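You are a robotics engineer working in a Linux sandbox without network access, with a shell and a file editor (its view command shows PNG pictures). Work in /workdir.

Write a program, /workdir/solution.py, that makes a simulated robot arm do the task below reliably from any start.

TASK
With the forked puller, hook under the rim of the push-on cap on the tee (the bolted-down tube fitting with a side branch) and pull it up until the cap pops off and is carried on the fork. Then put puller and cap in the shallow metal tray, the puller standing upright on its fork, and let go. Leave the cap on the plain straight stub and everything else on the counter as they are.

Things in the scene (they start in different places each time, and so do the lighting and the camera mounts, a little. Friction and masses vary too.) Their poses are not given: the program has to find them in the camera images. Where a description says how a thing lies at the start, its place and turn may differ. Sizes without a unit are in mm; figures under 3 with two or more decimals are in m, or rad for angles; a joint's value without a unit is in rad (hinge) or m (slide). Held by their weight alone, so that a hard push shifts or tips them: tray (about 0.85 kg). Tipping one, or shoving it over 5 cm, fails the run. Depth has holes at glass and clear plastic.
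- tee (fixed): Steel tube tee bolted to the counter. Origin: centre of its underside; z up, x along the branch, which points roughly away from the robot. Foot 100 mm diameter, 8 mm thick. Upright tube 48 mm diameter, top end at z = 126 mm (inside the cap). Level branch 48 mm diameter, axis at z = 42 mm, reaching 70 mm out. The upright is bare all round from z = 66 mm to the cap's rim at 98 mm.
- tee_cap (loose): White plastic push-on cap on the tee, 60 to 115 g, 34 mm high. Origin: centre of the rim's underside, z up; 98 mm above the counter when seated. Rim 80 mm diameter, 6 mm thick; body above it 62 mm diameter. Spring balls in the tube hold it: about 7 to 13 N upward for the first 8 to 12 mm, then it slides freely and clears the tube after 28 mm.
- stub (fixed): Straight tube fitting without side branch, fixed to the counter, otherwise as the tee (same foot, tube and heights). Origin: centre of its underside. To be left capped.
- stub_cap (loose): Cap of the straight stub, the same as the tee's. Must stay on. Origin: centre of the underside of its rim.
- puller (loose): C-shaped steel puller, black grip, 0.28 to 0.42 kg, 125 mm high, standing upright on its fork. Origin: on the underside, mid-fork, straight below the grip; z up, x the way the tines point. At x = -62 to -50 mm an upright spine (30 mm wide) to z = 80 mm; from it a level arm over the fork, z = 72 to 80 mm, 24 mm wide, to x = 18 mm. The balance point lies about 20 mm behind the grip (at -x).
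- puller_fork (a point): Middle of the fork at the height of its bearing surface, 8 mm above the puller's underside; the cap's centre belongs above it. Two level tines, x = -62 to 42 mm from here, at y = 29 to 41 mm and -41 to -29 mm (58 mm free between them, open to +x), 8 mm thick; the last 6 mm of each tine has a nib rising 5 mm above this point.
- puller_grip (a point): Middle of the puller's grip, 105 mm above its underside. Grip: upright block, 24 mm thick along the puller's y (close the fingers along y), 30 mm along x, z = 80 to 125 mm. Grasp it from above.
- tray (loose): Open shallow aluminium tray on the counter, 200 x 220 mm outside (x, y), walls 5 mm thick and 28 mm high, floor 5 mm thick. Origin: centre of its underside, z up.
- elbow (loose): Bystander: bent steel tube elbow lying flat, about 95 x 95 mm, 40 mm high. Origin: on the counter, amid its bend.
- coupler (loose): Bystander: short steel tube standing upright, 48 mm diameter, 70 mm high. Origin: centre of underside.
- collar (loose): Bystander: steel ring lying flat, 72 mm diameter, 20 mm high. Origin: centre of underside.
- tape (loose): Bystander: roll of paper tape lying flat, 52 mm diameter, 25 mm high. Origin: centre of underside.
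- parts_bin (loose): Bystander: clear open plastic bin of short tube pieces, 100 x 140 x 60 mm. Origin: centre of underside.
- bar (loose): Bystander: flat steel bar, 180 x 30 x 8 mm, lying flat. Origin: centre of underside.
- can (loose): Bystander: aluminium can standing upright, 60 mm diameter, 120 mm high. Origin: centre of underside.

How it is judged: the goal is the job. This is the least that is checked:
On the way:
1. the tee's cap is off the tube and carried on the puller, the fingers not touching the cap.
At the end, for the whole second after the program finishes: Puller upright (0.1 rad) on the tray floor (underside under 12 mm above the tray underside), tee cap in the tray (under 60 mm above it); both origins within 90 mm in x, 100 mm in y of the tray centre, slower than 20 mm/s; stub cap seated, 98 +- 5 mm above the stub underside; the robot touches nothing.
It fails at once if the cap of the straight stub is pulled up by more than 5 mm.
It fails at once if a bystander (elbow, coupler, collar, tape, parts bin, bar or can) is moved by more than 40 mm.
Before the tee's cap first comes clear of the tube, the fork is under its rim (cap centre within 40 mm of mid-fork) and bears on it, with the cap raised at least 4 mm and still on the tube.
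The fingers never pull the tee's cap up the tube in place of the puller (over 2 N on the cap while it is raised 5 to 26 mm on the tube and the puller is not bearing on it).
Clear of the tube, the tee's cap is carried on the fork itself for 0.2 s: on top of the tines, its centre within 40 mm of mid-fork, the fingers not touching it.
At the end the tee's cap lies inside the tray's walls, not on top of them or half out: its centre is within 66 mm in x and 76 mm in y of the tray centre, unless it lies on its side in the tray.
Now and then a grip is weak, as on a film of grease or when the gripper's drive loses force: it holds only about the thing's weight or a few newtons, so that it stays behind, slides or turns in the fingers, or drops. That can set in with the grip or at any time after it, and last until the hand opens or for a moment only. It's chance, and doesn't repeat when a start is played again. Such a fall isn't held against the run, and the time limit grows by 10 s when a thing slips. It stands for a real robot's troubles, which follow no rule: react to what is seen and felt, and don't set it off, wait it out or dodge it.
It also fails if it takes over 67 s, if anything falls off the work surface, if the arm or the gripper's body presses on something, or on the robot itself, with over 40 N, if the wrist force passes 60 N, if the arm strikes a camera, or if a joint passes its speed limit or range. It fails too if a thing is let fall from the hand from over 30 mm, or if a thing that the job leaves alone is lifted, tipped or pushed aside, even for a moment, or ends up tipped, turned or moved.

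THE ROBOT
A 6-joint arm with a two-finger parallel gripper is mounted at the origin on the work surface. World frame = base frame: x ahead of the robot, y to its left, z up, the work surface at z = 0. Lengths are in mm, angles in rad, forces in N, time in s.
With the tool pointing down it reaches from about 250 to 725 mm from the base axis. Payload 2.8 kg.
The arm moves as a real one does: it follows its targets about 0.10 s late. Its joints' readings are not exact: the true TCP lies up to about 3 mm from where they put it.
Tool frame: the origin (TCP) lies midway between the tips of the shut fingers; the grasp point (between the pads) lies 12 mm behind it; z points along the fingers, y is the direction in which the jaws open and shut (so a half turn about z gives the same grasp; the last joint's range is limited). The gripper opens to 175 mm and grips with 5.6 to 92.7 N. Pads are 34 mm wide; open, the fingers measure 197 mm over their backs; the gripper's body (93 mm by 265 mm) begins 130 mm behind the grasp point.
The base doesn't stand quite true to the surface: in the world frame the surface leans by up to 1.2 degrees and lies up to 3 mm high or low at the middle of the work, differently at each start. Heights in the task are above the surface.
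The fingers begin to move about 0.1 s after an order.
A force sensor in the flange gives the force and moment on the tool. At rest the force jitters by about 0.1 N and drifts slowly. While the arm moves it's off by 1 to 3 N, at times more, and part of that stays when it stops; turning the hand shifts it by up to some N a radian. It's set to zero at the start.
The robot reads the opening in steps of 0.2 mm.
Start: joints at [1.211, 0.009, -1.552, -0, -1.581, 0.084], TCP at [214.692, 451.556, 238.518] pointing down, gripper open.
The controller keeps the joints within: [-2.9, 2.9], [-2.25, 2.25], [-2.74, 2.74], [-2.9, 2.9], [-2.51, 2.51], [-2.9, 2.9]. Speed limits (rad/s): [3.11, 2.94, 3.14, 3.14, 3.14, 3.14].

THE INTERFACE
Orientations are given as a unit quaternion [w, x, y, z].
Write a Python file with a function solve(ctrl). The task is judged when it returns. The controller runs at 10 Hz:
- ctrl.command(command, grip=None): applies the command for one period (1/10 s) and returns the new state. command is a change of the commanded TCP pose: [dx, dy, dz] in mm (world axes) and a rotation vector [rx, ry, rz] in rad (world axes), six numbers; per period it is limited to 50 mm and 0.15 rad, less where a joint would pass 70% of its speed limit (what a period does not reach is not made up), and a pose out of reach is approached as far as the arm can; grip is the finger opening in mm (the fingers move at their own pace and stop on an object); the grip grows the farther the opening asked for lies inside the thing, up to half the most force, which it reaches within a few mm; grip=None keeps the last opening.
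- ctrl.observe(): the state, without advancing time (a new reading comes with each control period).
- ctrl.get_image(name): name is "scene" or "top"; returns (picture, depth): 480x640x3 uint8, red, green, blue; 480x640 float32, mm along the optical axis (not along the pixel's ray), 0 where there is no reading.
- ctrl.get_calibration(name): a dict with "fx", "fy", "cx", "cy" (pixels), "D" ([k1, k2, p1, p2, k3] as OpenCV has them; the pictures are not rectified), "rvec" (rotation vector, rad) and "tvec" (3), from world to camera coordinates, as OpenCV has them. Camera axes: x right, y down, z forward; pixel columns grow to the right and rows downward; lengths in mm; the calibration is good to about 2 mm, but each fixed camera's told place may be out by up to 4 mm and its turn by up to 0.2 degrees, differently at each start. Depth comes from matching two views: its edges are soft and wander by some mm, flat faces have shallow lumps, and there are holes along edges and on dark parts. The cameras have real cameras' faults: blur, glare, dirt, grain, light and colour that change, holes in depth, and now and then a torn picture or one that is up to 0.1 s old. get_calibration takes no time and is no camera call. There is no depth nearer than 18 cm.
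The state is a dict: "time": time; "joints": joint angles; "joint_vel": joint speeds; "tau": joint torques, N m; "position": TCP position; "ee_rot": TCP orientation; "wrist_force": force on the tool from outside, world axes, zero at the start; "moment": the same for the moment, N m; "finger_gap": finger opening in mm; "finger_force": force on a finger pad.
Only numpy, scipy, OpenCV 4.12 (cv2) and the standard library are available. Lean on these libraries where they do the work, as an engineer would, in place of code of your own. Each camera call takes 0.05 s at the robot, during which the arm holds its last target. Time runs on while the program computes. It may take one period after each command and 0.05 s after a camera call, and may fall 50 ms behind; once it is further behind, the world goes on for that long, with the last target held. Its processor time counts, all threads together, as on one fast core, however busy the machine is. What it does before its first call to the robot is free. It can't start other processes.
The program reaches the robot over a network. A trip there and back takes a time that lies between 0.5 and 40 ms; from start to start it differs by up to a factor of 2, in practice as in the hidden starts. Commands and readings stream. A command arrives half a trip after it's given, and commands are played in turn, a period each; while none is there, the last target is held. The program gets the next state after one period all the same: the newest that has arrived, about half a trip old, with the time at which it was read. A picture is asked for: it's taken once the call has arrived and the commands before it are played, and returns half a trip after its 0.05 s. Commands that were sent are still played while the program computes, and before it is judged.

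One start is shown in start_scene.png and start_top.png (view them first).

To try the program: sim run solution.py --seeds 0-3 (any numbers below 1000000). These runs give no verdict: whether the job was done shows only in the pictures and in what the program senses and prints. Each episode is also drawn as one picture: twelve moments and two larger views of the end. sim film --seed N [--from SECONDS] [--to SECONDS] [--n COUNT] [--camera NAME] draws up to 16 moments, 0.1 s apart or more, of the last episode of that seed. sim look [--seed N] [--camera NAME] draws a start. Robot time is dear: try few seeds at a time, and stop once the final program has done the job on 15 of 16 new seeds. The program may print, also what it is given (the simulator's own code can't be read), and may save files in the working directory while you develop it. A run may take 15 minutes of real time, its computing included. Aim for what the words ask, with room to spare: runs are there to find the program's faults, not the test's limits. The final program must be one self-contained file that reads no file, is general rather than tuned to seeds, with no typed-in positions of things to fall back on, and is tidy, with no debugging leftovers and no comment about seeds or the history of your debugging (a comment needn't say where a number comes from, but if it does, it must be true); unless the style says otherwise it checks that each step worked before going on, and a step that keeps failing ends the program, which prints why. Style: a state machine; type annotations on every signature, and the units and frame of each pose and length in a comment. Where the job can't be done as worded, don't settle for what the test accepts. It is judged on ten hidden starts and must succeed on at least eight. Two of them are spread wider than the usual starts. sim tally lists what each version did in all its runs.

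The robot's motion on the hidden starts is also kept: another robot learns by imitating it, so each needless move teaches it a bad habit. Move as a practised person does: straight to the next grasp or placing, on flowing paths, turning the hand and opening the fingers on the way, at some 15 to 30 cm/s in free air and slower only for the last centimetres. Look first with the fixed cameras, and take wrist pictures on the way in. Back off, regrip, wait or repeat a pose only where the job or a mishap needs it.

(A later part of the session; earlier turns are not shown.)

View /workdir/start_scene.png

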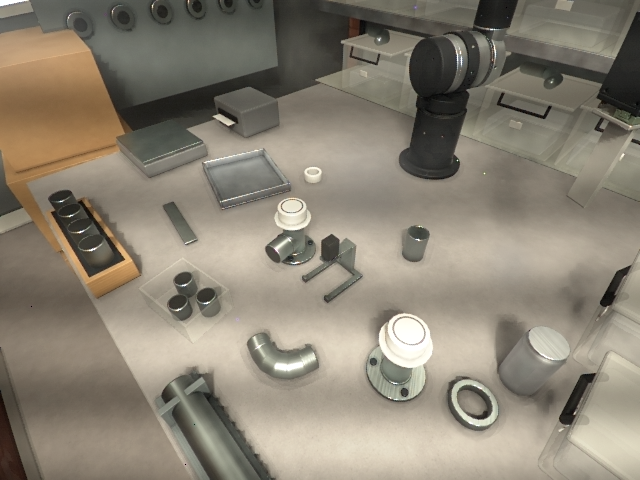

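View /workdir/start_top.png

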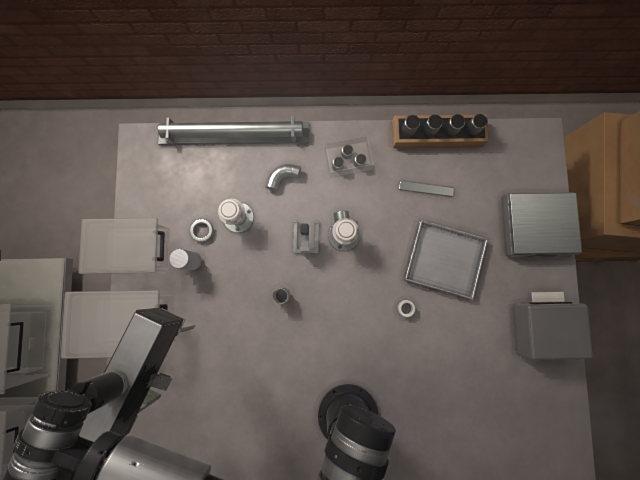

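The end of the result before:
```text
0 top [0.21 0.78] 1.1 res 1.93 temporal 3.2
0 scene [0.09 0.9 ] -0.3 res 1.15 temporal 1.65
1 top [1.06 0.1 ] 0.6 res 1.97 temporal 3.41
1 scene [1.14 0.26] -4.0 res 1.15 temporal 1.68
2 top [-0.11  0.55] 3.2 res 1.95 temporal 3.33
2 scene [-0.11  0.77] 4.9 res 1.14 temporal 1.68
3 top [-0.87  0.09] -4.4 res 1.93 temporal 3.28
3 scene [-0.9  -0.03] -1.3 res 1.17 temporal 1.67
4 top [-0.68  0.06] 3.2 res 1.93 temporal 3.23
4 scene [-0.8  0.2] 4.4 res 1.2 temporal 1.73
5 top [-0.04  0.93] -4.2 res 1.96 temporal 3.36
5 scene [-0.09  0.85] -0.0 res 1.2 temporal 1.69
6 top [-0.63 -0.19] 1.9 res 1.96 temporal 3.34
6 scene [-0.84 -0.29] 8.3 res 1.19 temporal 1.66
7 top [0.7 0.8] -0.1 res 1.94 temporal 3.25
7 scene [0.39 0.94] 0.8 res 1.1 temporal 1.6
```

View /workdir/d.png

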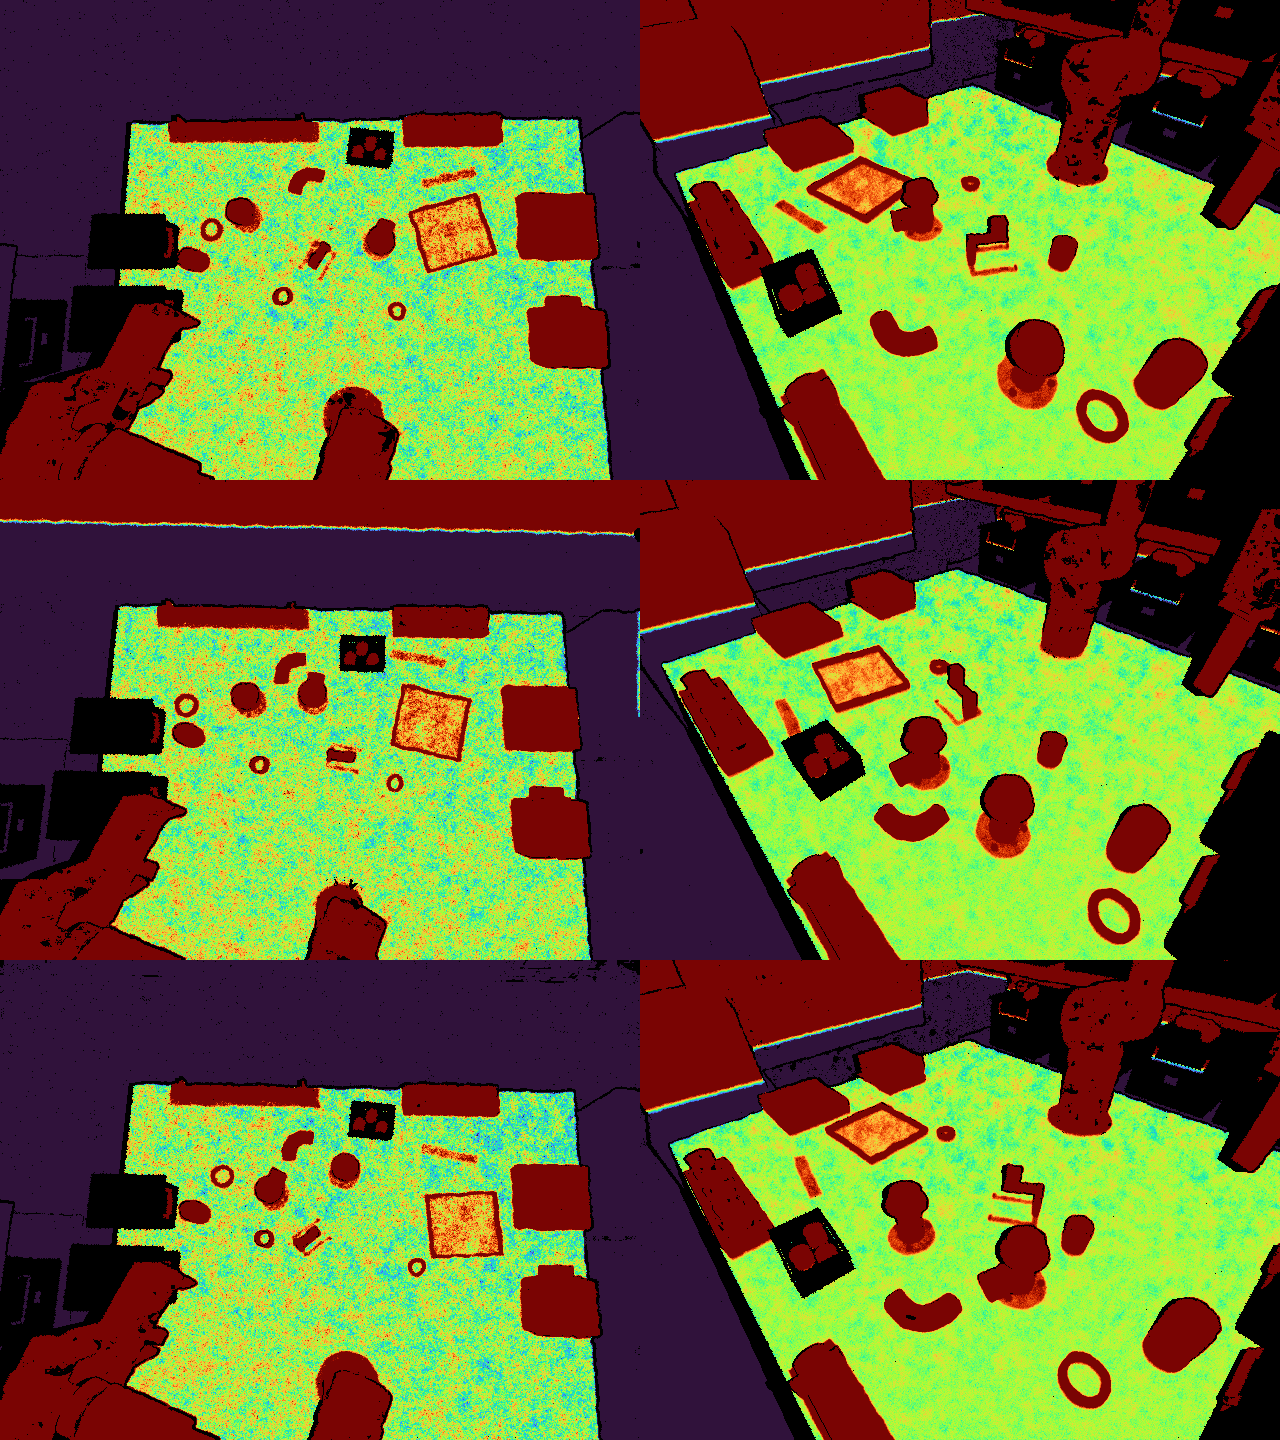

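```bash
cd /workdir; cat > p1.py <<'E'
"""Pull the cap off the tee with the forked puller and put both in the tray.

Units: mm, rad, N, s (moments in N m).
Frames: "world" is the robot's base frame. "counter" is the world frame leaned
and raised so that the work surface is z = 0; everything is in it unless a
comment says otherwise. A "frame" is a 4x4 matrix, from a thing to the counter.
"""
from __future__ import annotations

from dataclasses import dataclass
from enum import Enum, auto
from typing import Any, Callable, Sequence

import cv2
import numpy as np
from scipy import ndimage
from scipy.optimize import least_squares
from scipy.spatial.transform import Rotation

Array = np.ndarray
cv2.setNumThreads(1)


class Failure(Exception):
    """The job cannot go on; the message says why."""


# ------------------------------------------------------------------ geometry

def frame(position: Sequence[float], yaw: float = 0.0,
          turn: Sequence[float] = (0.0, 0.0, 0.0)) -> Array:
    """Frame at position (mm), turned by the rotation vector, then about z by yaw (rad)."""
    c, s = np.cos(yaw), np.sin(yaw)
    out = np.eye(4)
    out[:3, :3] = np.array([[c, -s, 0], [s, c, 0], [0, 0, 1]]) @ cv2.Rodrigues(np.array(turn, float))[0]
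    out[:3, 3] = position
    return out


def apply(pose: Array, points: Array) -> Array:
    """Points (mm) taken from the thing's frame to its parent's."""
    return points @ pose[:3, :3].T + pose[:3, 3]


def local(pose: Array, points: Array) -> Array:
    """Points (mm) taken from the parent's frame to the thing's."""
    return (points - pose[:3, 3]) @ pose[:3, :3]


def heading(pose: Array) -> float:
    """Direction (rad) of a frame's x axis seen from above."""
    return float(np.arctan2(pose[1, 0], pose[0, 0]))


def lean(pose: Array) -> float:
    """Angle (rad) between a frame's z axis and the vertical."""
    return float(np.arccos(np.clip(pose[2, 2], -1, 1)))


def wrap(angle: float) -> float:
    """The same angle (rad) in -pi..pi."""
    return (angle + np.pi) % (2 * np.pi) - np.pi


def plane_frame(plane: Array) -> Array:
    """World frame of the plane z = a x + b y + c (mm, world), plane = (a, b, c)."""
    return frame((0, 0, plane[2]), turn=(plane[1], -plane[0], 0))


class Shape:
    """A union of boxes and cylinders; mm, in the thing's own frame.

    Each part is given by its bounds (x0, x1, y0, y1, z0, z1) and by the index
    of its axis if it is a cylinder, None if it is a box.
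    """

    def __init__(self, *parts: tuple[Sequence[float], int | None], step: float = 5.0) -> None:
        bounds = np.array([p[0] for p in parts], float).reshape(-1, 3, 2)
        self.axes = [p[1] for p in parts]
        self.centres, self.halves = bounds.mean(2), np.ptp(bounds, axis=2) / 2
        self.low, self.high = bounds[:, :, 0].min(0), bounds[:, :, 1].max(0)
        self.skin, self.normals = self._sample(step)

    def distance(self, points: Array) -> Array:
        """Signed distance (mm) of points from the surface."""
        best = np.full(len(points), np.inf)
        for centre, half, axis in zip(self.centres, self.halves, self.axes):
            p = (points - centre).T
            if axis is None:
                q = np.abs(p) - half[:, None]
            else:
                q = np.array([np.hypot(p[axis - 1], p[axis - 2]) - half[axis - 1],
                              np.abs(p[axis]) - half[axis]])
            best = np.minimum(best, np.sqrt((np.maximum(q, 0) ** 2).sum(0)) + np.minimum(q.max(0), 0))
        return best

    def _sample(self, step: float) -> tuple[Array, Array]:
        """Surface points, about step mm apart, and their outward normals."""
        points = np.mgrid[tuple(slice(a - 1, b + 2, 2.0) for a, b in zip(self.low, self.high))]
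        points = points.reshape(3, -1).T
        points = points[np.abs(self.distance(points)) <= 1.0]
        normals = np.stack([self.distance(points + e) - self.distance(points - e)
                            for e in 0.3 * np.eye(3)], 1)
        normals /= np.linalg.norm(normals, axis=1, keepdims=True) + 1e-9
        points = points - normals * self.distance(points)[:, None]
        cells = np.c_[np.floor(points / step), np.round(normals)]
        keep = np.unique(cells, axis=0, return_index=True)[1]
        return points[keep], normals[keep]


def upright(diameter: float, z0: float, z1: float) -> tuple[Sequence[float], int]:
    """A cylinder about the thing's z axis (mm)."""
    r = diameter / 2
    return (-r, r, -r, r, z0, z1), 2


# Sizes from the task; mm, each in the thing's own frame.
RIM_Z = 98.0      # underside of a seated cap
CAP_TOP = 132.0   # top of a seated cap
FORK_Z = 8.0      # bearing surface of the puller's tines
GRIP_Z = 105.0    # middle of the puller's grip
TRAY_FLOOR = 5.0
BRANCH_PART = ((0, 70, -24, 24, 18, 66), 0)
FORK_PARTS = (((-62, 42, 29, 41, 0, 8), None), ((-62, 42, -41, -29, 0, 8), None),
              ((36, 42, 29, 41, 0, 13), None), ((36, 42, -41, -29, 0, 13), None),
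              ((-62, -50, -41, 41, 0, 8), None), ((-62, -50, -15, 15, 0, 80), None),
              ((-62, 18, -12, 12, 72, 80), None))
PULLER = Shape(*FORK_PARTS, ((-15, 15, -12, 12, 80, 125), None))
CAP = Shape(upright(80, 0, 6), upright(62, 0, 34))
FITTING = Shape(upright(100, 0, 8), upright(48, 0, 126), upright(80, RIM_Z, RIM_Z + 6),
                upright(62, RIM_Z, CAP_TOP))
BRANCH = Shape(((35, 70, -24, 24, 18, 66), 0))
CAN = Shape(upright(60, 0, 120))
TRAY = Shape(((-100, 100, -110, 110, 0, 5), None),
             ((-100, -95, -110, 110, 0, 28), None), ((95, 100, -110, 110, 0, 28), None),
             ((-100, 100, -110, -105, 0, 28), None), ((-100, 100, 105, 110, 0, 28), None), step=10)


# ---------------------------------------------------------------- perception

CELL = 4.0                              # mm, side of a height-map cell
MAP_ORIGIN = np.array([100.0, -620.0])  # mm, counter: corner of the mapped area
MAP_SIZE = (185, 310)                   # cells along x and y: the arm's reach in front of it


class Camera:
    """A fixed depth camera and its last picture, as points in the counter frame."""

    def __init__(self, ctrl: Any, name: str) -> None:
        self.ctrl, self.name = ctrl, name
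        cal = ctrl.get_calibration(name)
        self.matrix = np.array([[cal["fx"], 0, cal["cx"]], [0, cal["fy"], cal["cy"]], [0, 0, 1]])
        self.distortion = np.asarray(cal["D"], float)
        self.pose = np.linalg.inv(frame(cal["tvec"], turn=cal["rvec"]))  # world until levelled
        pixels = np.mgrid[:480, :640][::-1].reshape(2, -1).T.astype(np.float32)
        rays = cv2.undistortPoints(pixels[:, None], self.matrix, self.distortion)[:, 0]
        self.rays = np.c_[rays, np.ones(len(rays))].astype(np.float32)
        self.depth = np.zeros((480, 640), np.float32)  # mm along the optical axis
        self.points = np.zeros((0, 3))                 # mm

    def shoot(self, count: int) -> None:
        """Take the median of count depth pictures."""
        stack = np.sort([self.ctrl.get_image(self.name)[1] for _ in range(count)], axis=0)
        depth = stack[count // 2]
        self.depth = depth
        kernel = np.ones((3, 3), np.uint8)
        spread = cv2.dilate(depth, kernel) - cv2.erode(np.where(depth > 0, depth, 1e4), kernel)
        solid = ((depth > 0) & (depth < 1600) & (spread < 45)).ravel()
        self.points = apply(self.pose.astype(np.float32), self.rays[solid] * depth.ravel()[solid, None])

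    def find_surface(self) -> Array:
        """The work surface as this camera sees it: z = a x + b y + c (mm, world)."""
        p = self.points[::7]
        p = p[(np.abs(p[:, 0] - 450) < 280) & (np.abs(p[:, 1]) < 450) & (np.abs(p[:, 2]) < 25)]
        if len(p) < 500:
            raise Failure(f"the {self.name} camera does not see the counter")
        terms, near = np.c_[p[:, :2], np.ones(len(p))], np.ones(len(p), bool)
        for band in (10, 6, 4, 4, 4):
            plane = np.linalg.lstsq(terms[near], p[near, 2], rcond=None)[0]
            near = np.abs(terms @ plane - p[:, 2]) < band
        return plane

    def level(self, plane: Array) -> None:
        """From now on give points in the frame of the plane (world)."""
        surface = plane_frame(plane)
        self.pose = np.linalg.inv(surface) @ self.pose
        self.points = local(surface, self.points)

    def agreement(self, shape: Shape, poses: Array) -> Array:
        """For each frame: share of the facing skin that is seen, less the share seen through."""
        to_camera = np.linalg.inv(self.pose) @ poses
        turn = to_camera[:, :3, :3].transpose(0, 2, 1)
        p = shape.skin @ turn + to_camera[:, None, :3, 3]
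        facing = np.einsum("nij,nij->ni", shape.normals @ turn, p) < -0.3 * p[..., 2]
        x, y = p[..., 0] / p[..., 2], p[..., 1] / p[..., 2]
        r2 = x * x + y * y
        gain = 1 + r2 * (self.distortion[0] + r2 * self.distortion[1])
        u = np.clip(self.matrix[0, 0] * x * gain + self.matrix[0, 2] + 0.5, 0, 639).astype(int)
        v = np.clip(self.matrix[1, 1] * y * gain + self.matrix[1, 2] + 0.5, 0, 479).astype(int)
        beyond = self.depth[v, u] - p[..., 2]
        votes = (np.abs(beyond) < 9).astype(float) - (beyond > 15)
        return (votes * facing).sum(1) / np.maximum(facing.sum(1), 1)


def agreement(cameras: Sequence[Camera], shape: Shape, poses: Sequence[Array]) -> Array:
    """Mean over the cameras of how well each frame explains the depth (-1..1)."""
    return np.mean([c.agreement(shape, np.array(poses)) for c in cameras], axis=0)


def near_skin(points: Array, shape: Shape, pose: Array, band: float) -> Array:
    """The points within band mm of the shape's surface."""
    reach = np.linalg.norm(np.maximum(-shape.low, shape.high)) + band
    points = points[(np.abs(points[:, 0] - pose[0, 3]) < reach) & (np.abs(points[:, 1] - pose[1, 3]) < reach)]
    return points[shape.distance(local(pose, points)) < band]


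def refine(points: Array, shape: Shape, pose: Array, free: Sequence[int], band: float = 12.0) -> Array:
    """Fit the shape to the points within band mm of it.

    free lists which of (x, y, z, rx, ry, rz) may change; axes of the counter,
    turning about the middle of the points.
    """
    points = near_skin(points, shape, pose, band)
    if len(points) < 20:
        return pose
    points = points[::len(points) // 900 + 1]
    middle = points.mean(0)

    def moved(values: Array) -> Array:
        change = np.zeros(6)
        change[list(free)] = values
        return frame(middle + change[:3], turn=change[3:] / 50) @ frame(-middle) @ pose

    def misfit(values: Array) -> Array:
        return shape.distance(local(moved(values - 10), points))

    fit = least_squares(misfit, np.full(len(free), 10.0), loss="cauchy", f_scale=2.5,
                        diff_step=0.02, xtol=2e-3, ftol=1e-4, max_nfev=15)
    return moved(fit.x - 10)


def height_map(points: Array) -> Array:
    """Highest point (mm) over each cell, leaving out what is high up, such as the arm."""
    cells = ((points[:, :2] - MAP_ORIGIN) // CELL).astype(int)
    keep = (cells >= 0).all(1) & (cells < MAP_SIZE).all(1) & (points[:, 2] < 200)
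    heights = np.zeros(MAP_SIZE, np.float32)
    np.maximum.at(heights, tuple(cells[keep].T), points[keep, 2].astype(np.float32))
    return heights


def cell_centre(cell: Sequence[float]) -> Array:
    """x, y (mm) of a height-map cell."""
    return MAP_ORIGIN + (np.asarray(cell) + 0.5) * CELL


def raised_points(cameras: Sequence[Camera], above: float = 6.0) -> Array:
    """All points (mm) of the cameras that stand above the counter."""
    return np.vstack([c.points[(c.points[:, 2] > above) & (c.points[:, 2] < 300)] for c in cameras])


def tall_spots(heights: Array) -> list[Array]:
    """x, y (mm) of the small things whose top is about as high as a cap or the grip."""
    labels, count = ndimage.label(ndimage.binary_closing(heights > 112), np.ones((3, 3)))
    spots = []
    for index in range(1, count + 1):
        cells = np.argwhere(labels == index)
        if 8 <= len(cells) <= 500 and np.median(heights[tuple(cells.T)]) < 145:
            spots.append(cell_centre(cells.mean(0)))
    return spots


def best_heading(cameras: Sequence[Camera], shape: Shape, position: Sequence[float]) -> tuple[float, Array]:
    """Agreement and frame of the shape's best turn about the vertical through position (mm)."""
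    poses = [frame(position, yaw) for yaw in np.arange(48) * np.pi / 24]
    scores = agreement(cameras, shape, poses)
    return float(scores.max()), poses[int(scores.argmax())]


def find_tray(cameras: Sequence[Camera], heights: Array, points: Array) -> Array:
    """The tray's frame: a rectangle of low walls round a flat floor."""
    evidence = np.where(heights > 40, -0.3, (heights > 13) * 1.0).astype(np.float32)
    half = 40  # cells
    offsets = np.mgrid[-half:half + 1, -half:half + 1].reshape(2, -1).T * CELL
    best = (-np.inf, np.eye(4))
    for yaw in np.arange(36) * np.pi / 36:
        p = np.abs(offsets @ frame((0, 0, 0), yaw)[:2, :2])
        outside = np.maximum(p[:, 0] - 97.5, p[:, 1] - 107.5).reshape(2 * half + 1, -1)
        wall, floor = np.abs(outside) < 5, outside < -15
        kernel = (wall / wall.sum() - 1.5 * floor / floor.sum()).astype(np.float32)
        scores = cv2.filter2D(evidence, -1, kernel, borderType=cv2.BORDER_CONSTANT)
        scores -= 2 * ndimage.uniform_filter((heights > 40).astype(np.float32), 25)
        if scores.max() > best[0]:
            cell = np.unravel_index(scores.argmax(), scores.shape)
            best = (float(scores.max()), frame((*cell_centre(cell), 0), yaw))
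    if best[0] < 0.35:
        raise Failure("no tray in sight")
    print('tray', best[0])
    return refine(points[points[:, 2] > 13], TRAY, best[1], (0, 1, 5))
E
cat > t1.py <<'E'
import time;t=time.time()
from p1 import *
print(time.time()-t)
import pickle
class C:
    def __init__(s,d): s.d=d;s.i=0
    def get_calibration(s,n): return s.d[n+'_cal']
    def get_image(s,n): s.i+=1;return s.d[n][s.i%3]
np.set_printoptions(precision=1,suppress=True)
for k in range(8):
    c=C(pickle.load(open(f'data/c{k}.pkl','rb')));t=time.time()
    cams=[Camera(c,n) for n in('top','scene')];t1=time.time()
    for m in cams: m.shoot(3);m.level(m.find_surface())
    t2=time.time()
    pts=raised_points(cams);H=height_map(pts);tr=find_tray(cams,H,pts);print(k,tr[:3,3],heading(tr),'t',t1-t,t2-t1,time.time()-t2)
    for s in tall_spots(H):
        p=frame((*s,0));sc,pp=best_heading(cams,PULLER,(*s,0))
        a=[agreement(cams,FITTING,[p])[0],agreement(cams,CAN,[p])[0],sc];b=best_heading(cams,BRANCH,(*s,0))
        print('  ',s,'%.2f %.2f %.2f'%tuple(a),'br %.2f %.2f'%(b[0],heading(b[1])),end=' ')
        i=np.argmax(a)
        f=[refine(raised_points([m],12),[FITTING,CAN,PULLER][i],pp,(0,1,2,5) if i==2 else(0,1,2)) for m in cams]
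        print('FCP'[i],f[0][:3,3],f[1][:3,3]-f[0][:3,3],np.degrees([heading(x) for x in f]) if i==2 else '')
E
python3 t1.py
```

```text
1.2069296836853027
tray 0.8675466179847717
0 [ 560.5 -310.7    0. ] 0.2784747718659131 t 0.09726476669311523 0.08177542686462402 0.19545245170593262
   [301.5 523.2] -0.05 -0.20 0.12 br 0.00 0.92 P [301.5 523.2   0. ] [ 0.6 -0.8  0. ] [-142.5 -143.7]
   [470.1 484.1] 0.21 0.80 0.20 br -0.41 1.83 C [470.4 484.5   0.2] [-1.3  0.9 -0.6] 
   [465.6 115.1] -0.20 -0.53 0.63 br -0.25 -0.65 P [467.9 116.6  -0.3] [-5.1 -1.8 -0.1] [151.3 147.9]
   [525.8 -78.4] 0.54 0.31 0.19 br 0.55 -0.39 F [528.  -79.7   0. ] [-2.6  2.1 -0.4] 
   [612.2 340.2] 0.55 0.20 0.24 br -0.50 -2.88 F [617.  339.1   0.1] [-5.5  0.7 -0.1] 
tray 0.7737187743186951
1 [ 451.5 -265.3    0. ] 3.0031947978135918 t 0.08784747123718262 0.07424330711364746 0.18449831008911133
   [307.3 521.4] -0.09 -0.26 0.09 br 0.00 0.92 P [307.3 521.4   0. ] [1.1 0.4 0. ] [-150.  -143.7]
   [468.9 497.3] 0.21 0.83 0.28 br -0.19 1.57 C [467.4 497.    0.6] [ 2.6  1.8 -0.6] 
   [522.2 -79.1] 0.52 0.27 0.18 br -0.35 -2.09 F [521.5 -80.7   0.2] [ 0.9  4.3 -0.2] 
   [567.7 314.7] 0.44 0.22 0.27 br 0.62 0.13 F [566.3 313.1   0.4] [ 3.2  3.7 -0.2] 
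   [559.5 547.5] -0.17 -0.43 0.11 br 0.01 2.49 P [566.1 536.6  12.6] [-16.5  -0.6  -1. ] [-21.    0.9]
   [577.2  50.8] -0.22 -0.56 0.47 br -0.31 -2.23 P [577.1  47.3  -0.7] [ 0.4  4.1 -0.2] [54.8 50.9]
tray 0.8421109914779663
2 [ 432.6 -318.3    0. ] 0.12159707496806699 t 0.07232308387756348 0.08877110481262207 0.21604180335998535
   [306.6 520. ] -0.09 -0.24 0.13 br 0.00 0.79 P [306.6 520.    0. ] [ 1.7  0.2 -0. ] [-150.  -145.3]
   [457.6  52.7] -0.22 -0.64 0.47 br -0.36 -2.49 P [456.4  51.8  -1.4] [ 0.6 -2.7  0.5] [37.5 43.1]
   [501.3 439.3] 0.60 0.24 0.27 br -0.42 2.75 F [502.9 440.5   0.8] [-0.6 -2.3 -0.8] 
   [604.1 -78.8] 0.50 0.31 0.22 br 0.47 -0.39 F [605.3 -79.    0.1] [ 1.9 -0.4 -0.3] 
   [596.4 378.1] 0.07 0.73 0.27 br -0.50 -3.01 C [596.1 378.5   0.1] [-0.2 -0.3 -0.2] 
tray 0.8586261868476868
3 [ 575.6 -216.1    0. ] -0.008898535578562914 t 0.07261300086975098 0.08063507080078125 0.19840621948242188
   [305.6 523.2] -0.11 -0.27 0.15 br 0.00 0.79 P [305.6 523.2   0. ] [ 2.  -0.4 -0.4] [-150.  -142.9]
   [474.  183.8] 0.41 0.25 0.19 br 0.58 0.39 F [473.5 186.7   0.4] [ 3.1 -4.3  0. ] 
   [512.3 435.6] 0.11 0.74 0.25 br -0.49 3.01 C [509.3 439.3  -0.4] [ 3.  -4.3  0.2] 
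   [501.7  33.7] -0.21 -0.57 0.55 br -0.32 2.62 P [496.8  32.5  -0.6] [ 5.8 -1.   0.1] [-48.4 -39.8]
   [715.8  38.4] 0.56 0.30 0.22 br -0.40 -1.57 F [714.3  41.   -0.6] [ 4.1 -3.2  0.6] 
tray 0.8239111304283142
4 [ 565.9 -286.2    0. ] 2.9341414979247107 t 0.07282590866088867 0.12413191795349121 0.20578217506408691
   [301.9 519.6] -0.09 -0.25 0.14 br 0.00 0.92 P [301.9 519.6   0. ] [ 0.6 -0.2  1.4] [-142.5 -143.9]
   [446.2 -23.8] -0.21 -0.48 0.66 br -0.24 1.57 P [447.4 -22.9  -0.8] [-0.6  0.7 -0.2] [-95. -97.]
   [503.  457.8] 0.13 0.80 0.22 br -0.50 3.01 C [501.5 460.4  -0.3] [ 1.2 -2.8  0.5] 
   [560. 550.] -0.12 -0.39 0.16 br 0.01 2.62 P [547.3 554.7   4.3] [  6.1 -17.5  15.1] [-19.  -7.]
   [620.2 288.2] 0.58 0.20 0.22 br -0.50 -2.88 F [620.4 290.2   1.4] [ 0.1 -2.  -0.7] 
   [631.   87.5] 0.51 0.30 0.19 br 0.61 -0.13 F [632.8  90.6  -0.7] [ 1.1 -3.2  0.9] 
tray 0.9030394554138184
5 [ 440.8 -338.2    0. ] 0.27635035113878637 t 0.07331204414367676 0.07715320587158203 0.18795084953308105
   [303.5 520.7] -0.10 -0.25 0.09 br 0.00 0.79 P [303.5 520.7   0. ] [ 0.8 -0.   0.2] [-142.5 -144.1]
   [465.6 495.5] 0.18 0.76 0.27 br -0.23 1.44 C [465.1 498.7   0.3] [ 0.7 -3.  -0. ] 
   [494.4 -56.3] -0.21 -0.55 0.56 br -0.29 -2.09 P [494.8 -55.3  -1.9] [-1.5 -2.6  1.3] [68.9 70.1]
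   [549.1 285.5] 0.50 0.26 0.23 br 0.72 -0.13 F [548.7 283.9  -0.1] [2.6 2.7 0.4] 
   [671.5  12.6] 0.55 0.27 0.23 br -0.40 -1.57 F [670.5  13.5  -0.1] [ 2.6 -1.4  0. ] 
tray 0.8651893734931946
6 [ 622.2 -199.7    0. ] 0.11197551311618929 t 0.07042646408081055 0.07723593711853027 0.1930837631225586
   [301.6 522.6] -0.14 -0.28 0.09 br 0.00 0.79 P [301.6 522.6   0. ] [ 1.9 -0.2  0.6] [-142.5 -145.3]
   [469.9 480.4] 0.15 0.70 0.22 br -0.48 1.96 C [472.  481.2  -0.9] [-2.3 -0.7  0.6] 
   [486.9 122.8] -0.22 -0.59 0.53 br -0.22 -2.36 P [487.3 128.3  -0.9] [-0.7 -4.2  0.3] [51.6 51.4]
   [627.4  16.6] 0.55 0.36 0.22 br 0.51 -0.39 F [627.   17.6  -1.2] [ 1.2 -0.9  1.3] 
   [649.  271.3] 0.58 0.25 0.23 br -0.50 -2.75 F [650.1 271.3   0. ] [-0.7  0.2 -0.2] 
tray 0.8886268734931946
7 [ 484.7 -357.2    0. ] 0.07701227470182555 t 0.07511186599731445 0.08082818984985352 0.2207508087158203
   [329.3 520.6] -0.13 -0.33 0.10 br 0.00 1.18 P [329.3 520.6   0. ] [1.8 5.5 1.9] [-127.5 -157.6]
   [437.3 111.3] -0.22 -0.59 0.58 br -0.30 2.36 P [443.9 108.6  -0.7] [-5.6  3.6  0.7] [-50.3 -54. ]
   [497.2 475.1] 0.16 0.78 0.20 br -0.48 1.96 C [497.1 474.4   0.2] [ 1.4  2.4 -0.3] 
   [480.5 551. ] -0.05 -0.27 0.14 br 0.02 0.52 P [490.8 555.8  -8.2] [ -6.9 -19.7  37.2] [-179.8 -144.5]
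   [566.1 245.8] 0.50 0.28 0.26 br 0.74 -0.26 F [568.1 245.2  -0.2] [0.5 2.5 0.3] 
   [557.6 549.1] -0.14 -0.40 0.10 br 0.00 1.31 P [545.1 556.2  -0.7] [2.7 1.4 8. ] [4.6 0.6]
   [641.2  21.3] 0.58 0.27 0.24 br -0.40 -1.70 F [642.3  18.9  -0. ] [0.4 2.7 0.1]
```

```bash
cd /workdir; sed -i "/print('tray'/d" p1.py; cat > p2.py <<'E'


@dataclass
class Layout:
    """What the first look found."""
    counter: Array  # frame of the counter in the world
    tee: Array      # frames in the counter, x of the tee along its branch
    stub: Array
    puller: Array
    tray: Array
    heights: Array  # mm, height map without the puller


def survey(cameras: Sequence[Camera]) -> Layout:
    """Find the counter and the things of the job, and register the cameras to one another."""
    planes = []
    for camera in cameras:
        camera.level_off()
        camera.shoot(3)
        planes.append(camera.find_surface())
        camera.level(planes[-1])
    fittings, pullers = [], []
    for spot in tall_spots(height_map(raised_points(cameras))):
        pose = frame((*spot, 0))
        as_fitting, as_can = (agreement(cameras, s, [pose])[0] for s in (FITTING, CAN))
        as_puller, turned = best_heading(cameras, PULLER, pose[:3, 3])
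        if as_fitting > max(as_can, as_puller, 0.25):
            fittings.append((as_fitting, pose))
        elif as_puller > max(as_can, 0.25):
            pullers.append((as_puller, turned))
    if len(fittings) < 2 or not pullers:
        raise Failure(f"saw {len(fittings)} capped fittings and {len(pullers)} pullers")
    fittings = [pose for _, pose in sorted(fittings, key=lambda f: -f[0])[:2]]

    seen = np.array([[refine(raised_points([c], 12), FITTING, f, (0, 1))[:3, 3] for f in fittings]
                     for c in cameras])
    places = seen.mean(0)
    for camera, own in zip(cameras, seen):
        camera.shift((places - own).mean(0))
    branches = sorted((best_heading(cameras, BRANCH, p) for p in places), key=lambda b: -b[0])
    if branches[0][0] < branches[1][0] + 0.3:
        raise Failure("cannot tell the tee from the stub")

    points = raised_points(cameras)
    puller = max(pullers, key=lambda p: p[0])[1]
    for band in (12, 7):
        puller = refine(points, PULLER, puller, (0, 1, 5), band)
    tray = find_tray(cameras, height_map(raised_points(cameras, 10)), points)
    others = points[PULLER.distance(local(puller, points)) > 15]
    return Layout(plane_frame(np.mean(planes, axis=0)), branches[0][1], branches[1][1],
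                  puller, tray, height_map(others))


# -------------------------------------------------------------------- motion

PERIOD = 0.1        # s
FAST = 280.0        # mm/s in free air
ACCELERATION = 600.0  # mm/s^2
TURN_LENGTH = 210.0   # mm of path that one rad of turning counts as
WRIST_RANGE = 2.75    # rad, the last joint's range less a margin
# The hand frame has its origin between the pads, z up the fingers, y along the jaws.
TOOL_IN_HAND = frame((0, 0, -12), turn=(np.pi, 0, 0))


def hand_frame(pose: Array) -> Array:
    """Frame of a hand pose (x, y, z in mm; unwrapped yaw, tilt about own x and y in rad)."""
    return frame(pose[:3], pose[3], (pose[4], pose[5], 0))


def hand_pose(hand: Array, near_yaw: float) -> Array:
    """Hand pose of a frame, with the yaw (rad) unwrapped to lie nearest to near_yaw."""
    yaw = np.arctan2(hand[1, 0] - hand[0, 1], hand[0, 0] + hand[1, 1])
    tilt = Rotation.from_matrix((frame((0, 0, 0), -yaw) @ hand)[:3, :3]).as_rotvec()
    return np.array([*hand[:3, 3], near_yaw + wrap(yaw - near_yaw), *tilt[:2]])


def raised(pose: Array, rise: float) -> Array:
    """The hand pose rise mm higher."""
    return pose + np.array([0, 0, rise, 0, 0, 0])


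def at_height(pose: Array, z: float) -> Array:
    """The hand pose at height z (mm)."""
    return raised(pose, z - pose[2])


@dataclass
class Waypoint:
    pose: Array          # hand pose
    speed: float = FAST  # mm/s on the way to it
    blend: float = 0.0   # mm before and after it over which the corner is rounded


def trajectory(start: Array, waypoints: Sequence[Waypoint]) -> Array:
    """Hand poses, one a period, along the rounded path from rest to rest."""
    scale = np.array([1, 1, 1, TURN_LENGTH, TURN_LENGTH, TURN_LENGTH])
    corners = [start * scale] + [w.pose * scale for w in waypoints]
    path, limits = [corners[0]], [0.0]

    def extend(control: Array, end: Array, speeds: tuple[float, float]) -> None:
        begin = path[-1]
        count = int(np.linalg.norm(control - begin) + np.linalg.norm(end - control)) + 2
        for t in np.linspace(0, 1, count + 1)[1:]:
            point = (1 - t) ** 2 * begin + 2 * t * (1 - t) * control + t * t * end
            if np.linalg.norm(point - path[-1]) > 1e-3:
                path.append(point)
                limits.append(speeds[0] + t * (speeds[1] - speeds[0]))

    for i, waypoint in enumerate(waypoints, 1):
        corner, last = corners[i], i == len(waypoints)
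        back = path[-1] - corner
        ahead = np.zeros(6) if last else corners[i + 1] - corner
        room = np.linalg.norm(back), np.linalg.norm(ahead)
        share = 1.0 if last or waypoints[i].blend == 0 else 0.5
        entry = corner + back * min(1.0, waypoint.blend / max(room[0], 1e-6))
        extend((path[-1] + entry) / 2, entry, (waypoint.speed,) * 2)
        if not last and waypoint.blend:
            leave = corner + ahead * min(share, waypoint.blend / max(room[1], 1e-6))
            extend(corner, leave, (waypoint.speed, waypoints[i].speed))
    if len(path) < 3:
        return np.array([waypoints[-1].pose])

    points, speed = np.array(path), np.array(limits)
    steps = np.diff(points, axis=0)
    lengths = np.linalg.norm(steps, axis=1)
    bend = np.linalg.norm(np.diff(steps / lengths[:, None], axis=0), axis=1) / lengths[1:]
    speed[1:-1] = np.minimum(speed[1:-1], np.sqrt(1.5 * ACCELERATION / (bend + 1e-9)))
    speed[-1] = 0.0
    for i, length in enumerate(lengths):
        speed[i + 1] = min(speed[i + 1], np.sqrt(speed[i] ** 2 + 2 * ACCELERATION * length))
    for i in reversed(range(len(lengths))):
        speed[i] = min(speed[i], np.sqrt(speed[i + 1] ** 2 + 2 * ACCELERATION * lengths[i]))
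    times = np.r_[0, np.cumsum(2 * lengths / (speed[:-1] + speed[1:]))]
    ticks = np.linspace(0, times[-1], int(np.ceil(times[-1] / PERIOD)) + 1)[1:]
    return np.stack([np.interp(ticks, times, column) for column in points.T], 1) / scale


class Arm:
    """Streams hand poses, given in the counter frame, to the controller."""

    def __init__(self, ctrl: Any, counter: Array) -> None:
        self.ctrl, self.counter = ctrl, counter
        self.state = ctrl.observe()
        joints = self.state["joints"]
        self.pose = hand_pose(self.hand(), joints[0] - joints[5])  # the commanded hand pose

    def hand(self) -> Array:
        """The measured frame of the hand."""
        tool = frame(self.state["position"])
        tool[:3, :3] = Rotation.from_quat(np.roll(self.state["ee_rot"], -1)).as_matrix()
        return np.linalg.inv(self.counter) @ tool @ np.linalg.inv(TOOL_IN_HAND)

    @property
    def force(self) -> Array:
        """Force on the tool from outside (N, counter axes)."""
        return np.asarray(self.state["wrist_force"]) @ self.counter[:3, :3]

    @property
    def gap(self) -> float:
        """Finger opening (mm)."""
        return float(self.state["finger_gap"])

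    def step(self, pose: Array, grip: float | None = None) -> None:
        """Command the hand pose, and the opening (mm), for one period."""
        old, new = (self.counter @ hand_frame(p) @ TOOL_IN_HAND for p in (self.pose, pose))
        turn = Rotation.from_matrix(new[:3, :3] @ old[:3, :3].T).as_rotvec()
        self.state = self.ctrl.command(np.r_[new[:3, 3] - old[:3, 3], turn], grip)
        self.pose = pose

    def follow(self, waypoints: Sequence[Waypoint], grip: float | None = None,
               stop: Callable[[], bool] = lambda: False) -> bool:
        """Run through the waypoints; False if stop() ended the move."""
        for pose in trajectory(self.pose, waypoints):
            self.step(pose, grip)
            if stop():
                return False
        return True

    def settle(self) -> None:
        """Hold the target until the arm has caught up with it."""
        for _ in range(4):
            self.step(self.pose)
            if np.abs(self.state["joint_vel"]).max() < 0.03:
                return


def wrist_yaw(position: Array) -> float:
    """Yaw (rad) of the hand over position (mm) with the last joint in the middle of its range."""
    return float(np.arctan2(position[1], position[0]) + 42 / np.hypot(*position[:2]))
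E
python3 - <<'E'
s=open('/workdir/p1.py').read()
s=s.replace('''        self.pose = np.linalg.inv(frame(cal["tvec"], turn=cal["rvec"]))  # world until levelled
''','''        self.mount = np.linalg.inv(frame(cal["tvec"], turn=cal["rvec"]))  # the camera in the world
        self.pose = self.mount                                           # in the counter, once levelled
''')
s=s.replace('''    def agreement(self,''','''    def level_off(self) -> None:
        self.pose = self.mount

    def shift(self, offset: Array) -> None:
        """Correct the camera's place by offset (mm)."""
        self.pose = frame(offset) @ self.pose
        self.points = self.points + offset

    def agreement(self,''')
open('/workdir/p1.py','w').write(s)
E
cat > p3x.py <<'E'

def solve(ctrl):
    np.set_printoptions(precision=2,suppress=True)
    cams=[Camera(ctrl,n) for n in('top','scene')]
    L=survey(cams);arm=Arm(ctrl,L.counter);sc=cams[1]
    print('t',ctrl.observe()['time'],L.tee[:3,3],heading(L.tee),L.puller[:3,3],heading(L.puller))
    G=102
    p=L.puller[:3,3];w=wrist_yaw(p);y=w+wrap(heading(L.puller)-w);held=frame((0,0,-G))
    assert abs(y-w)<2.8
    g=np.array([p[0],p[1],G,y,0,0])
    ctrl.mark('reach')
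    arm.follow([Waypoint(at_height(g,185),FAST,60),Waypoint(raised(g,20),150),Waypoint(g,80)],60)
    ctrl.mark('close')
    for i in range(8): arm.step(g,12)
    def H(pl): return hand_pose(pl@np.linalg.inv(held),wrist_yaw(pl[:3,3]))
    ctrl.mark('bring')
    pre=H(L.tee@frame((-88,0,77)))
    arm.follow([Waypoint(raised(g,155),FAST,60),Waypoint(raised(pre,78),FAST,50),Waypoint(pre,150)]);arm.settle()
    def look(nm):
      ctrl.mark(nm)
      e=arm.hand()@held
      for c in cams[::-1]:
        c.shoot(3);P=raised_points([c],55)
        tee=refine(P,FITTING,L.tee,(0,1,2))
        P=P[FITTING.distance(local(L.tee,P))>8];P=P[local(e,P)[:,2]<85]
        f=refine(P,PULLER,e,(0,1,2));f=refine(P,PULLER,f,(0,1,2),6);f6=refine(P,PULLER,f,range(6),6)
        print(nm,c.name,'tee',local(L.tee,tee[:3,3]),'puller',local(e,f[:3,3]),local(e,f6[:3,3]),np.degrees(cv2.Rodrigues(e[:3,:3].T@f6[:3,:3])[0].ravel()),len(near_skin(P,PULLER,f,6)),c.agreement(PULLER,f[None]))
        if c is sc: r=f
      return r
    f=look('look');held=np.linalg.inv(arm.hand())@f
    ctrl.mark('hook')
    ins=H(L.tee@frame((2,0,77)))
    arm.follow([Waypoint(H(L.tee@frame((-70,0,77))),70,8),Waypoint(ins,70)]);arm.settle()
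    ctrl.mark('probe')
    for sg in(1,-1):
        f0=arm.force.copy()
        for d in np.arange(0,12,.5):
            arm.step(H(L.tee@frame((2,sg*d,77))))
            if np.linalg.norm(arm.force-f0)>2.5: break
        print('probe',sg,d,local(L.tee,(arm.hand()@held)[:3,3]),arm.force-f0)
        arm.follow([Waypoint(ins,50)]);arm.settle()
    ctrl.mark('pull')
    arm.follow([Waypoint(raised(ins,30),40),Waypoint(raised(ins,60),100)]);arm.settle()
    look('top')
    ctrl.mark('carry')
    y=heading(L.tee);t=H(frame(L.tray[:3,3],y)@frame((10,0,5)))
    arm.follow([Waypoint(at_height(arm.pose,G+155),FAST,20),Waypoint(at_height(t,G+155),220,70),Waypoint(raised(t,15),150)])
    ctrl.mark('down')
    arm.follow([Waypoint(raised(t,-8),25)],stop=lambda:arm.force[2]>2)
    ctrl.mark('open')
    for i in range(5):arm.step(arm.pose,60)
    arm.follow([Waypoint(raised(arm.pose,80))]);arm.settle();ctrl.mark('end')
    for c in cams:c.shoot(1)
E
cat > wrap.py <<'E'


_solve=solve
def solve(ctrl):
    import pickle,os,traceback
    class W:
        def __init__(s): s.log=[];s.img=[];s.m='';s.cal={}
        def mark(s,m): s.m=m
        def observe(s): return ctrl.observe()
        def get_calibration(s,n): s.cal[n]=ctrl.get_calibration(n);return s.cal[n]
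        def get_image(s,n):
            r=ctrl.get_image(n);s.img.append((s.m,n,ctrl.observe(),r));return r
        def command(s,c,grip=None):
            r=ctrl.command(c,grip);s.log.append((s.m,np.array(c),grip,r));return r
    w=W();globals()['DEV']=w
    try: _solve(w)
    except Exception: print(traceback.format_exc())
    k=int(abs(w.cal['top']['tvec'][0])*1000)
    pickle.dump(dict(log=w.log,img=w.img,cal=w.cal),open(f'data/r{k}.pkl','wb'));print('log',k)
E
cat > lg.py <<'E'
import pickle,sys,numpy as np
np.set_printoptions(precision=2,suppress=True,linewidth=200,floatmode='fixed')
d=pickle.load(open(f'data/r{sys.argv[1]}.pkl','rb'))
a,b=(float(sys.argv[2]),float(sys.argv[3])) if len(sys.argv)>2 else(0,99)
for m,c,g,s in d['log']:
    if a<=s['time']<=b: print('%5.2f %-7s'%(s['time'],m),s['position'].round(1),'F',s['wrist_force'].round(1),'M',s['moment'],'gap %.1f ff %.1f v %.2f'%(s['finger_gap'],s['finger_force'],abs(s['joint_vel']).max()))
E
cat p1.py p2.py p3x.py wrap.py > dev.py; sim run dev.py --seeds 0-1
```

```text
seed 0: ran (19.88 s, 0.43 s of it while the program computed)
  peaks (forces smoothed over 0.04 s; joint_speed as a share of its limit): {'wrist_N': 21.67, 'joint_speed': 0.32}
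  printed:
    t 0.5583 [606.17 -78.59   0.  ] -0.5235987755982994 [455.55  51.59   0.  ] 0.698421613234147
    look scene tee [-1.14  0.03 -0.43] puller [ 2.08 -1.28 -1.43] [ 1.32 -1.32 -1.85] [-0.72  1.2   0.86] 761 [0.5]
    look top tee [0. 0. 0.] puller [0. 0. 0.] [0. 0. 0.] [0. 0. 0.] 0 [0.]
    probe 1 5.5 [ 2.06  4.29 77.64] [-0.94 -3.44  0.22]
    probe -1 7.5 [ 2.09 -5.88 77.58] [ 1.22  2.55 -0.03]
    top scene tee [-0.52  0.28 25.26] puller [-1.63  0.43  0.7 ] [-1.3   0.11  0.97] [-0.14 -0.66 -0.5 ] 919 [0.47]
    top top tee [0. 0. 0.] puller [0. 0. 0.] [0. 0. 0.] [0. 0. 0.] 0 [0.]
    log 49778
seed 1: ran (20.9 s, 0.36 s of it while the program computed)
  peaks (forces smoothed over 0.04 s; joint_speed as a share of its limit): {'wrist_N': 24.35, 'joint_speed': 0.25}
  printed:
    t 0.5917 [474.92 184.75   0.  ] 0.3926990816987242 [501.2   33.39   0.  ] -0.6923691701951974
    look scene tee [-0.32 -0.69  0.34] puller [ 0.99 -2.34 -0.72] [ 1.38 -2.15 -0.49] [-0.12 -0.64  0.74] 459 [0.37]
    look top tee [-1.67 -0.81 -0.06] puller [ 4.28  3.19 -2.07] [5.75 4.31 0.56] [ 1.79 -1.93  0.04] 41 [0.02]
    probe 1 3.0 [ 2.59  1.96 77.46] [ 2.23 -2.68 -0.42]
    probe -1 10.0 [ 2.33 -8.2  77.88] [-1.53  3.91 -1.2 ]
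    top scene tee [-0.21 -1.11 35.27] puller [ 0.63 -0.46  6.93] [ 0.43 -0.61  6.91] [-0.22  0.93  0.37] 580 [0.23]
    top top tee [0. 0. 0.] puller [3.14 6.15 1.5 ] [5.35 6.61 3.85] [ 0.75 -2.42  0.06] 130 [0.16]
    log 35646
seed 0 drawn, picture: /workdir/pics/film_10_0.png
seed 1 drawn, picture: /workdir/pics/film_10_1.png
2 run
```

View /workdir/pics/film_10_1.png

```bash
cd /workdir; python3 lg.py 35646; 
```

```bash
cd /workdir; python3 lg.py 49778 2.5 30| grep -v probe; cat > iv.py <<'E'
import pickle,sys,numpy as np,cv2
rows=[]
for k in sys.argv[1:]:
  d=pickle.load(open(f'data/r{k}.pkl','rb'));seen=set();row=[]
  for m,n,s,(im,dep) in d['img']:
    if n=='scene' and m and m not in seen:
        seen.add(m);c=d['cal'][n];K=np.array([[c['fx'],0,c['cx']],[0,c['fy'],c['cy']],[0,0,1]])
        u,v=cv2.projectPoints(s['position'][None]-[0,0,60],c['rvec'],c['tvec'],K,c['D'])[0].ravel().astype(int)
        sl=np.s_[max(v-75,0):max(v-75,0)+150,u-75:u+75];x=dep[sl];z=np.median(x)
        h=cv2.applyColorMap(np.clip((x-z+220)*255/300,0,255).astype('u1'),cv2.COLORMAP_TURBO);h[x==0]=0
        row+=[cv2.resize(a,(450,450),interpolation=cv2.INTER_NEAREST) for a in(im[sl][...,::-1],h)]
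  rows.append(np.hstack(row[:4]))
cv2.imwrite('d.png',np.vstack(rows))
E
python3 iv.py 49778 35646
```

View /workdir/d.png

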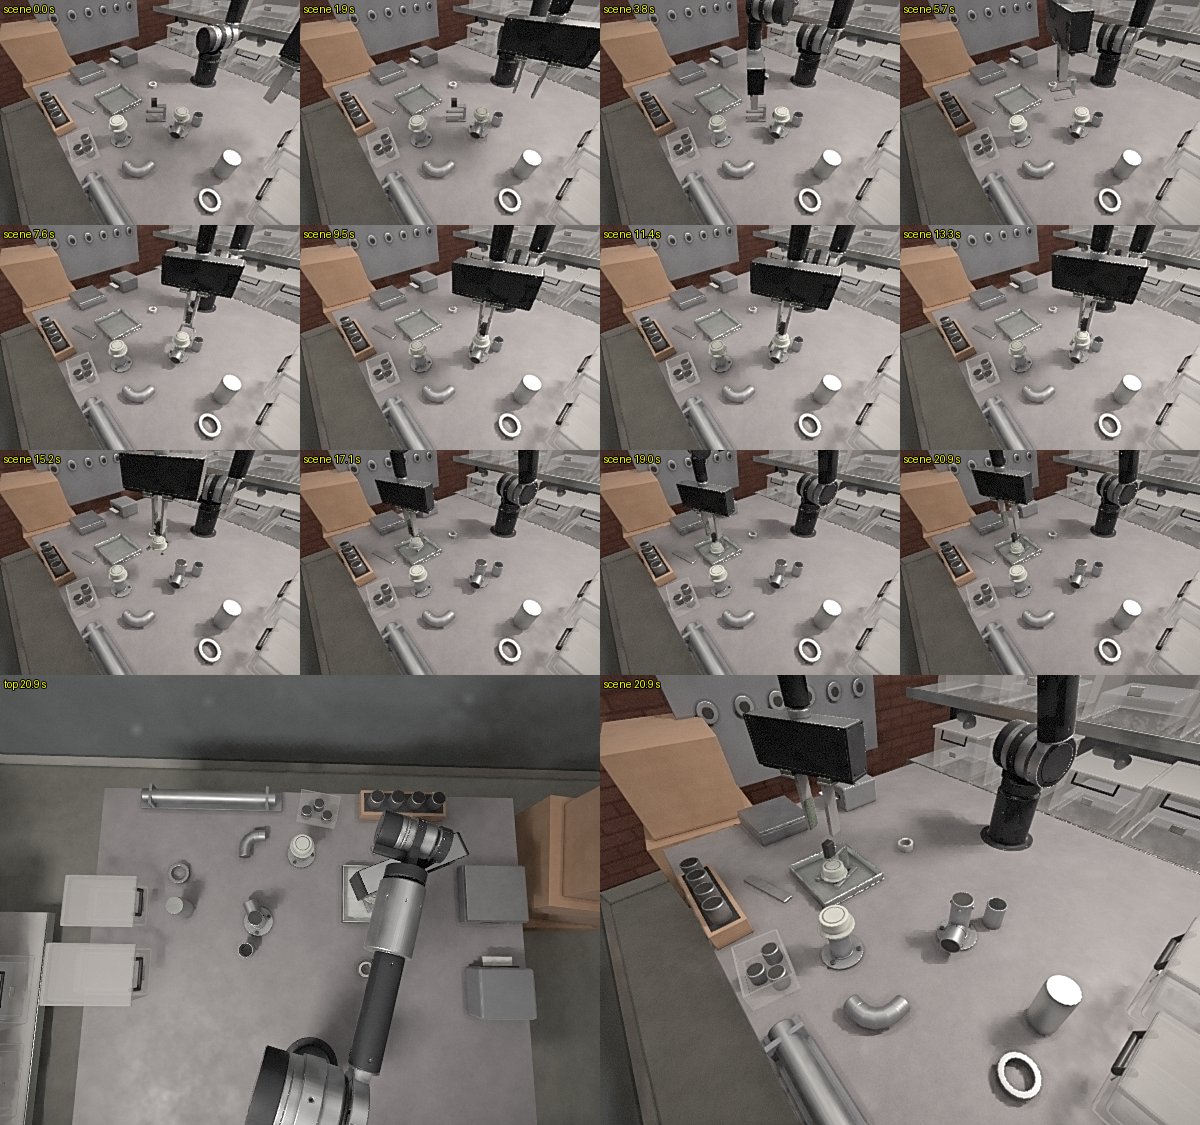

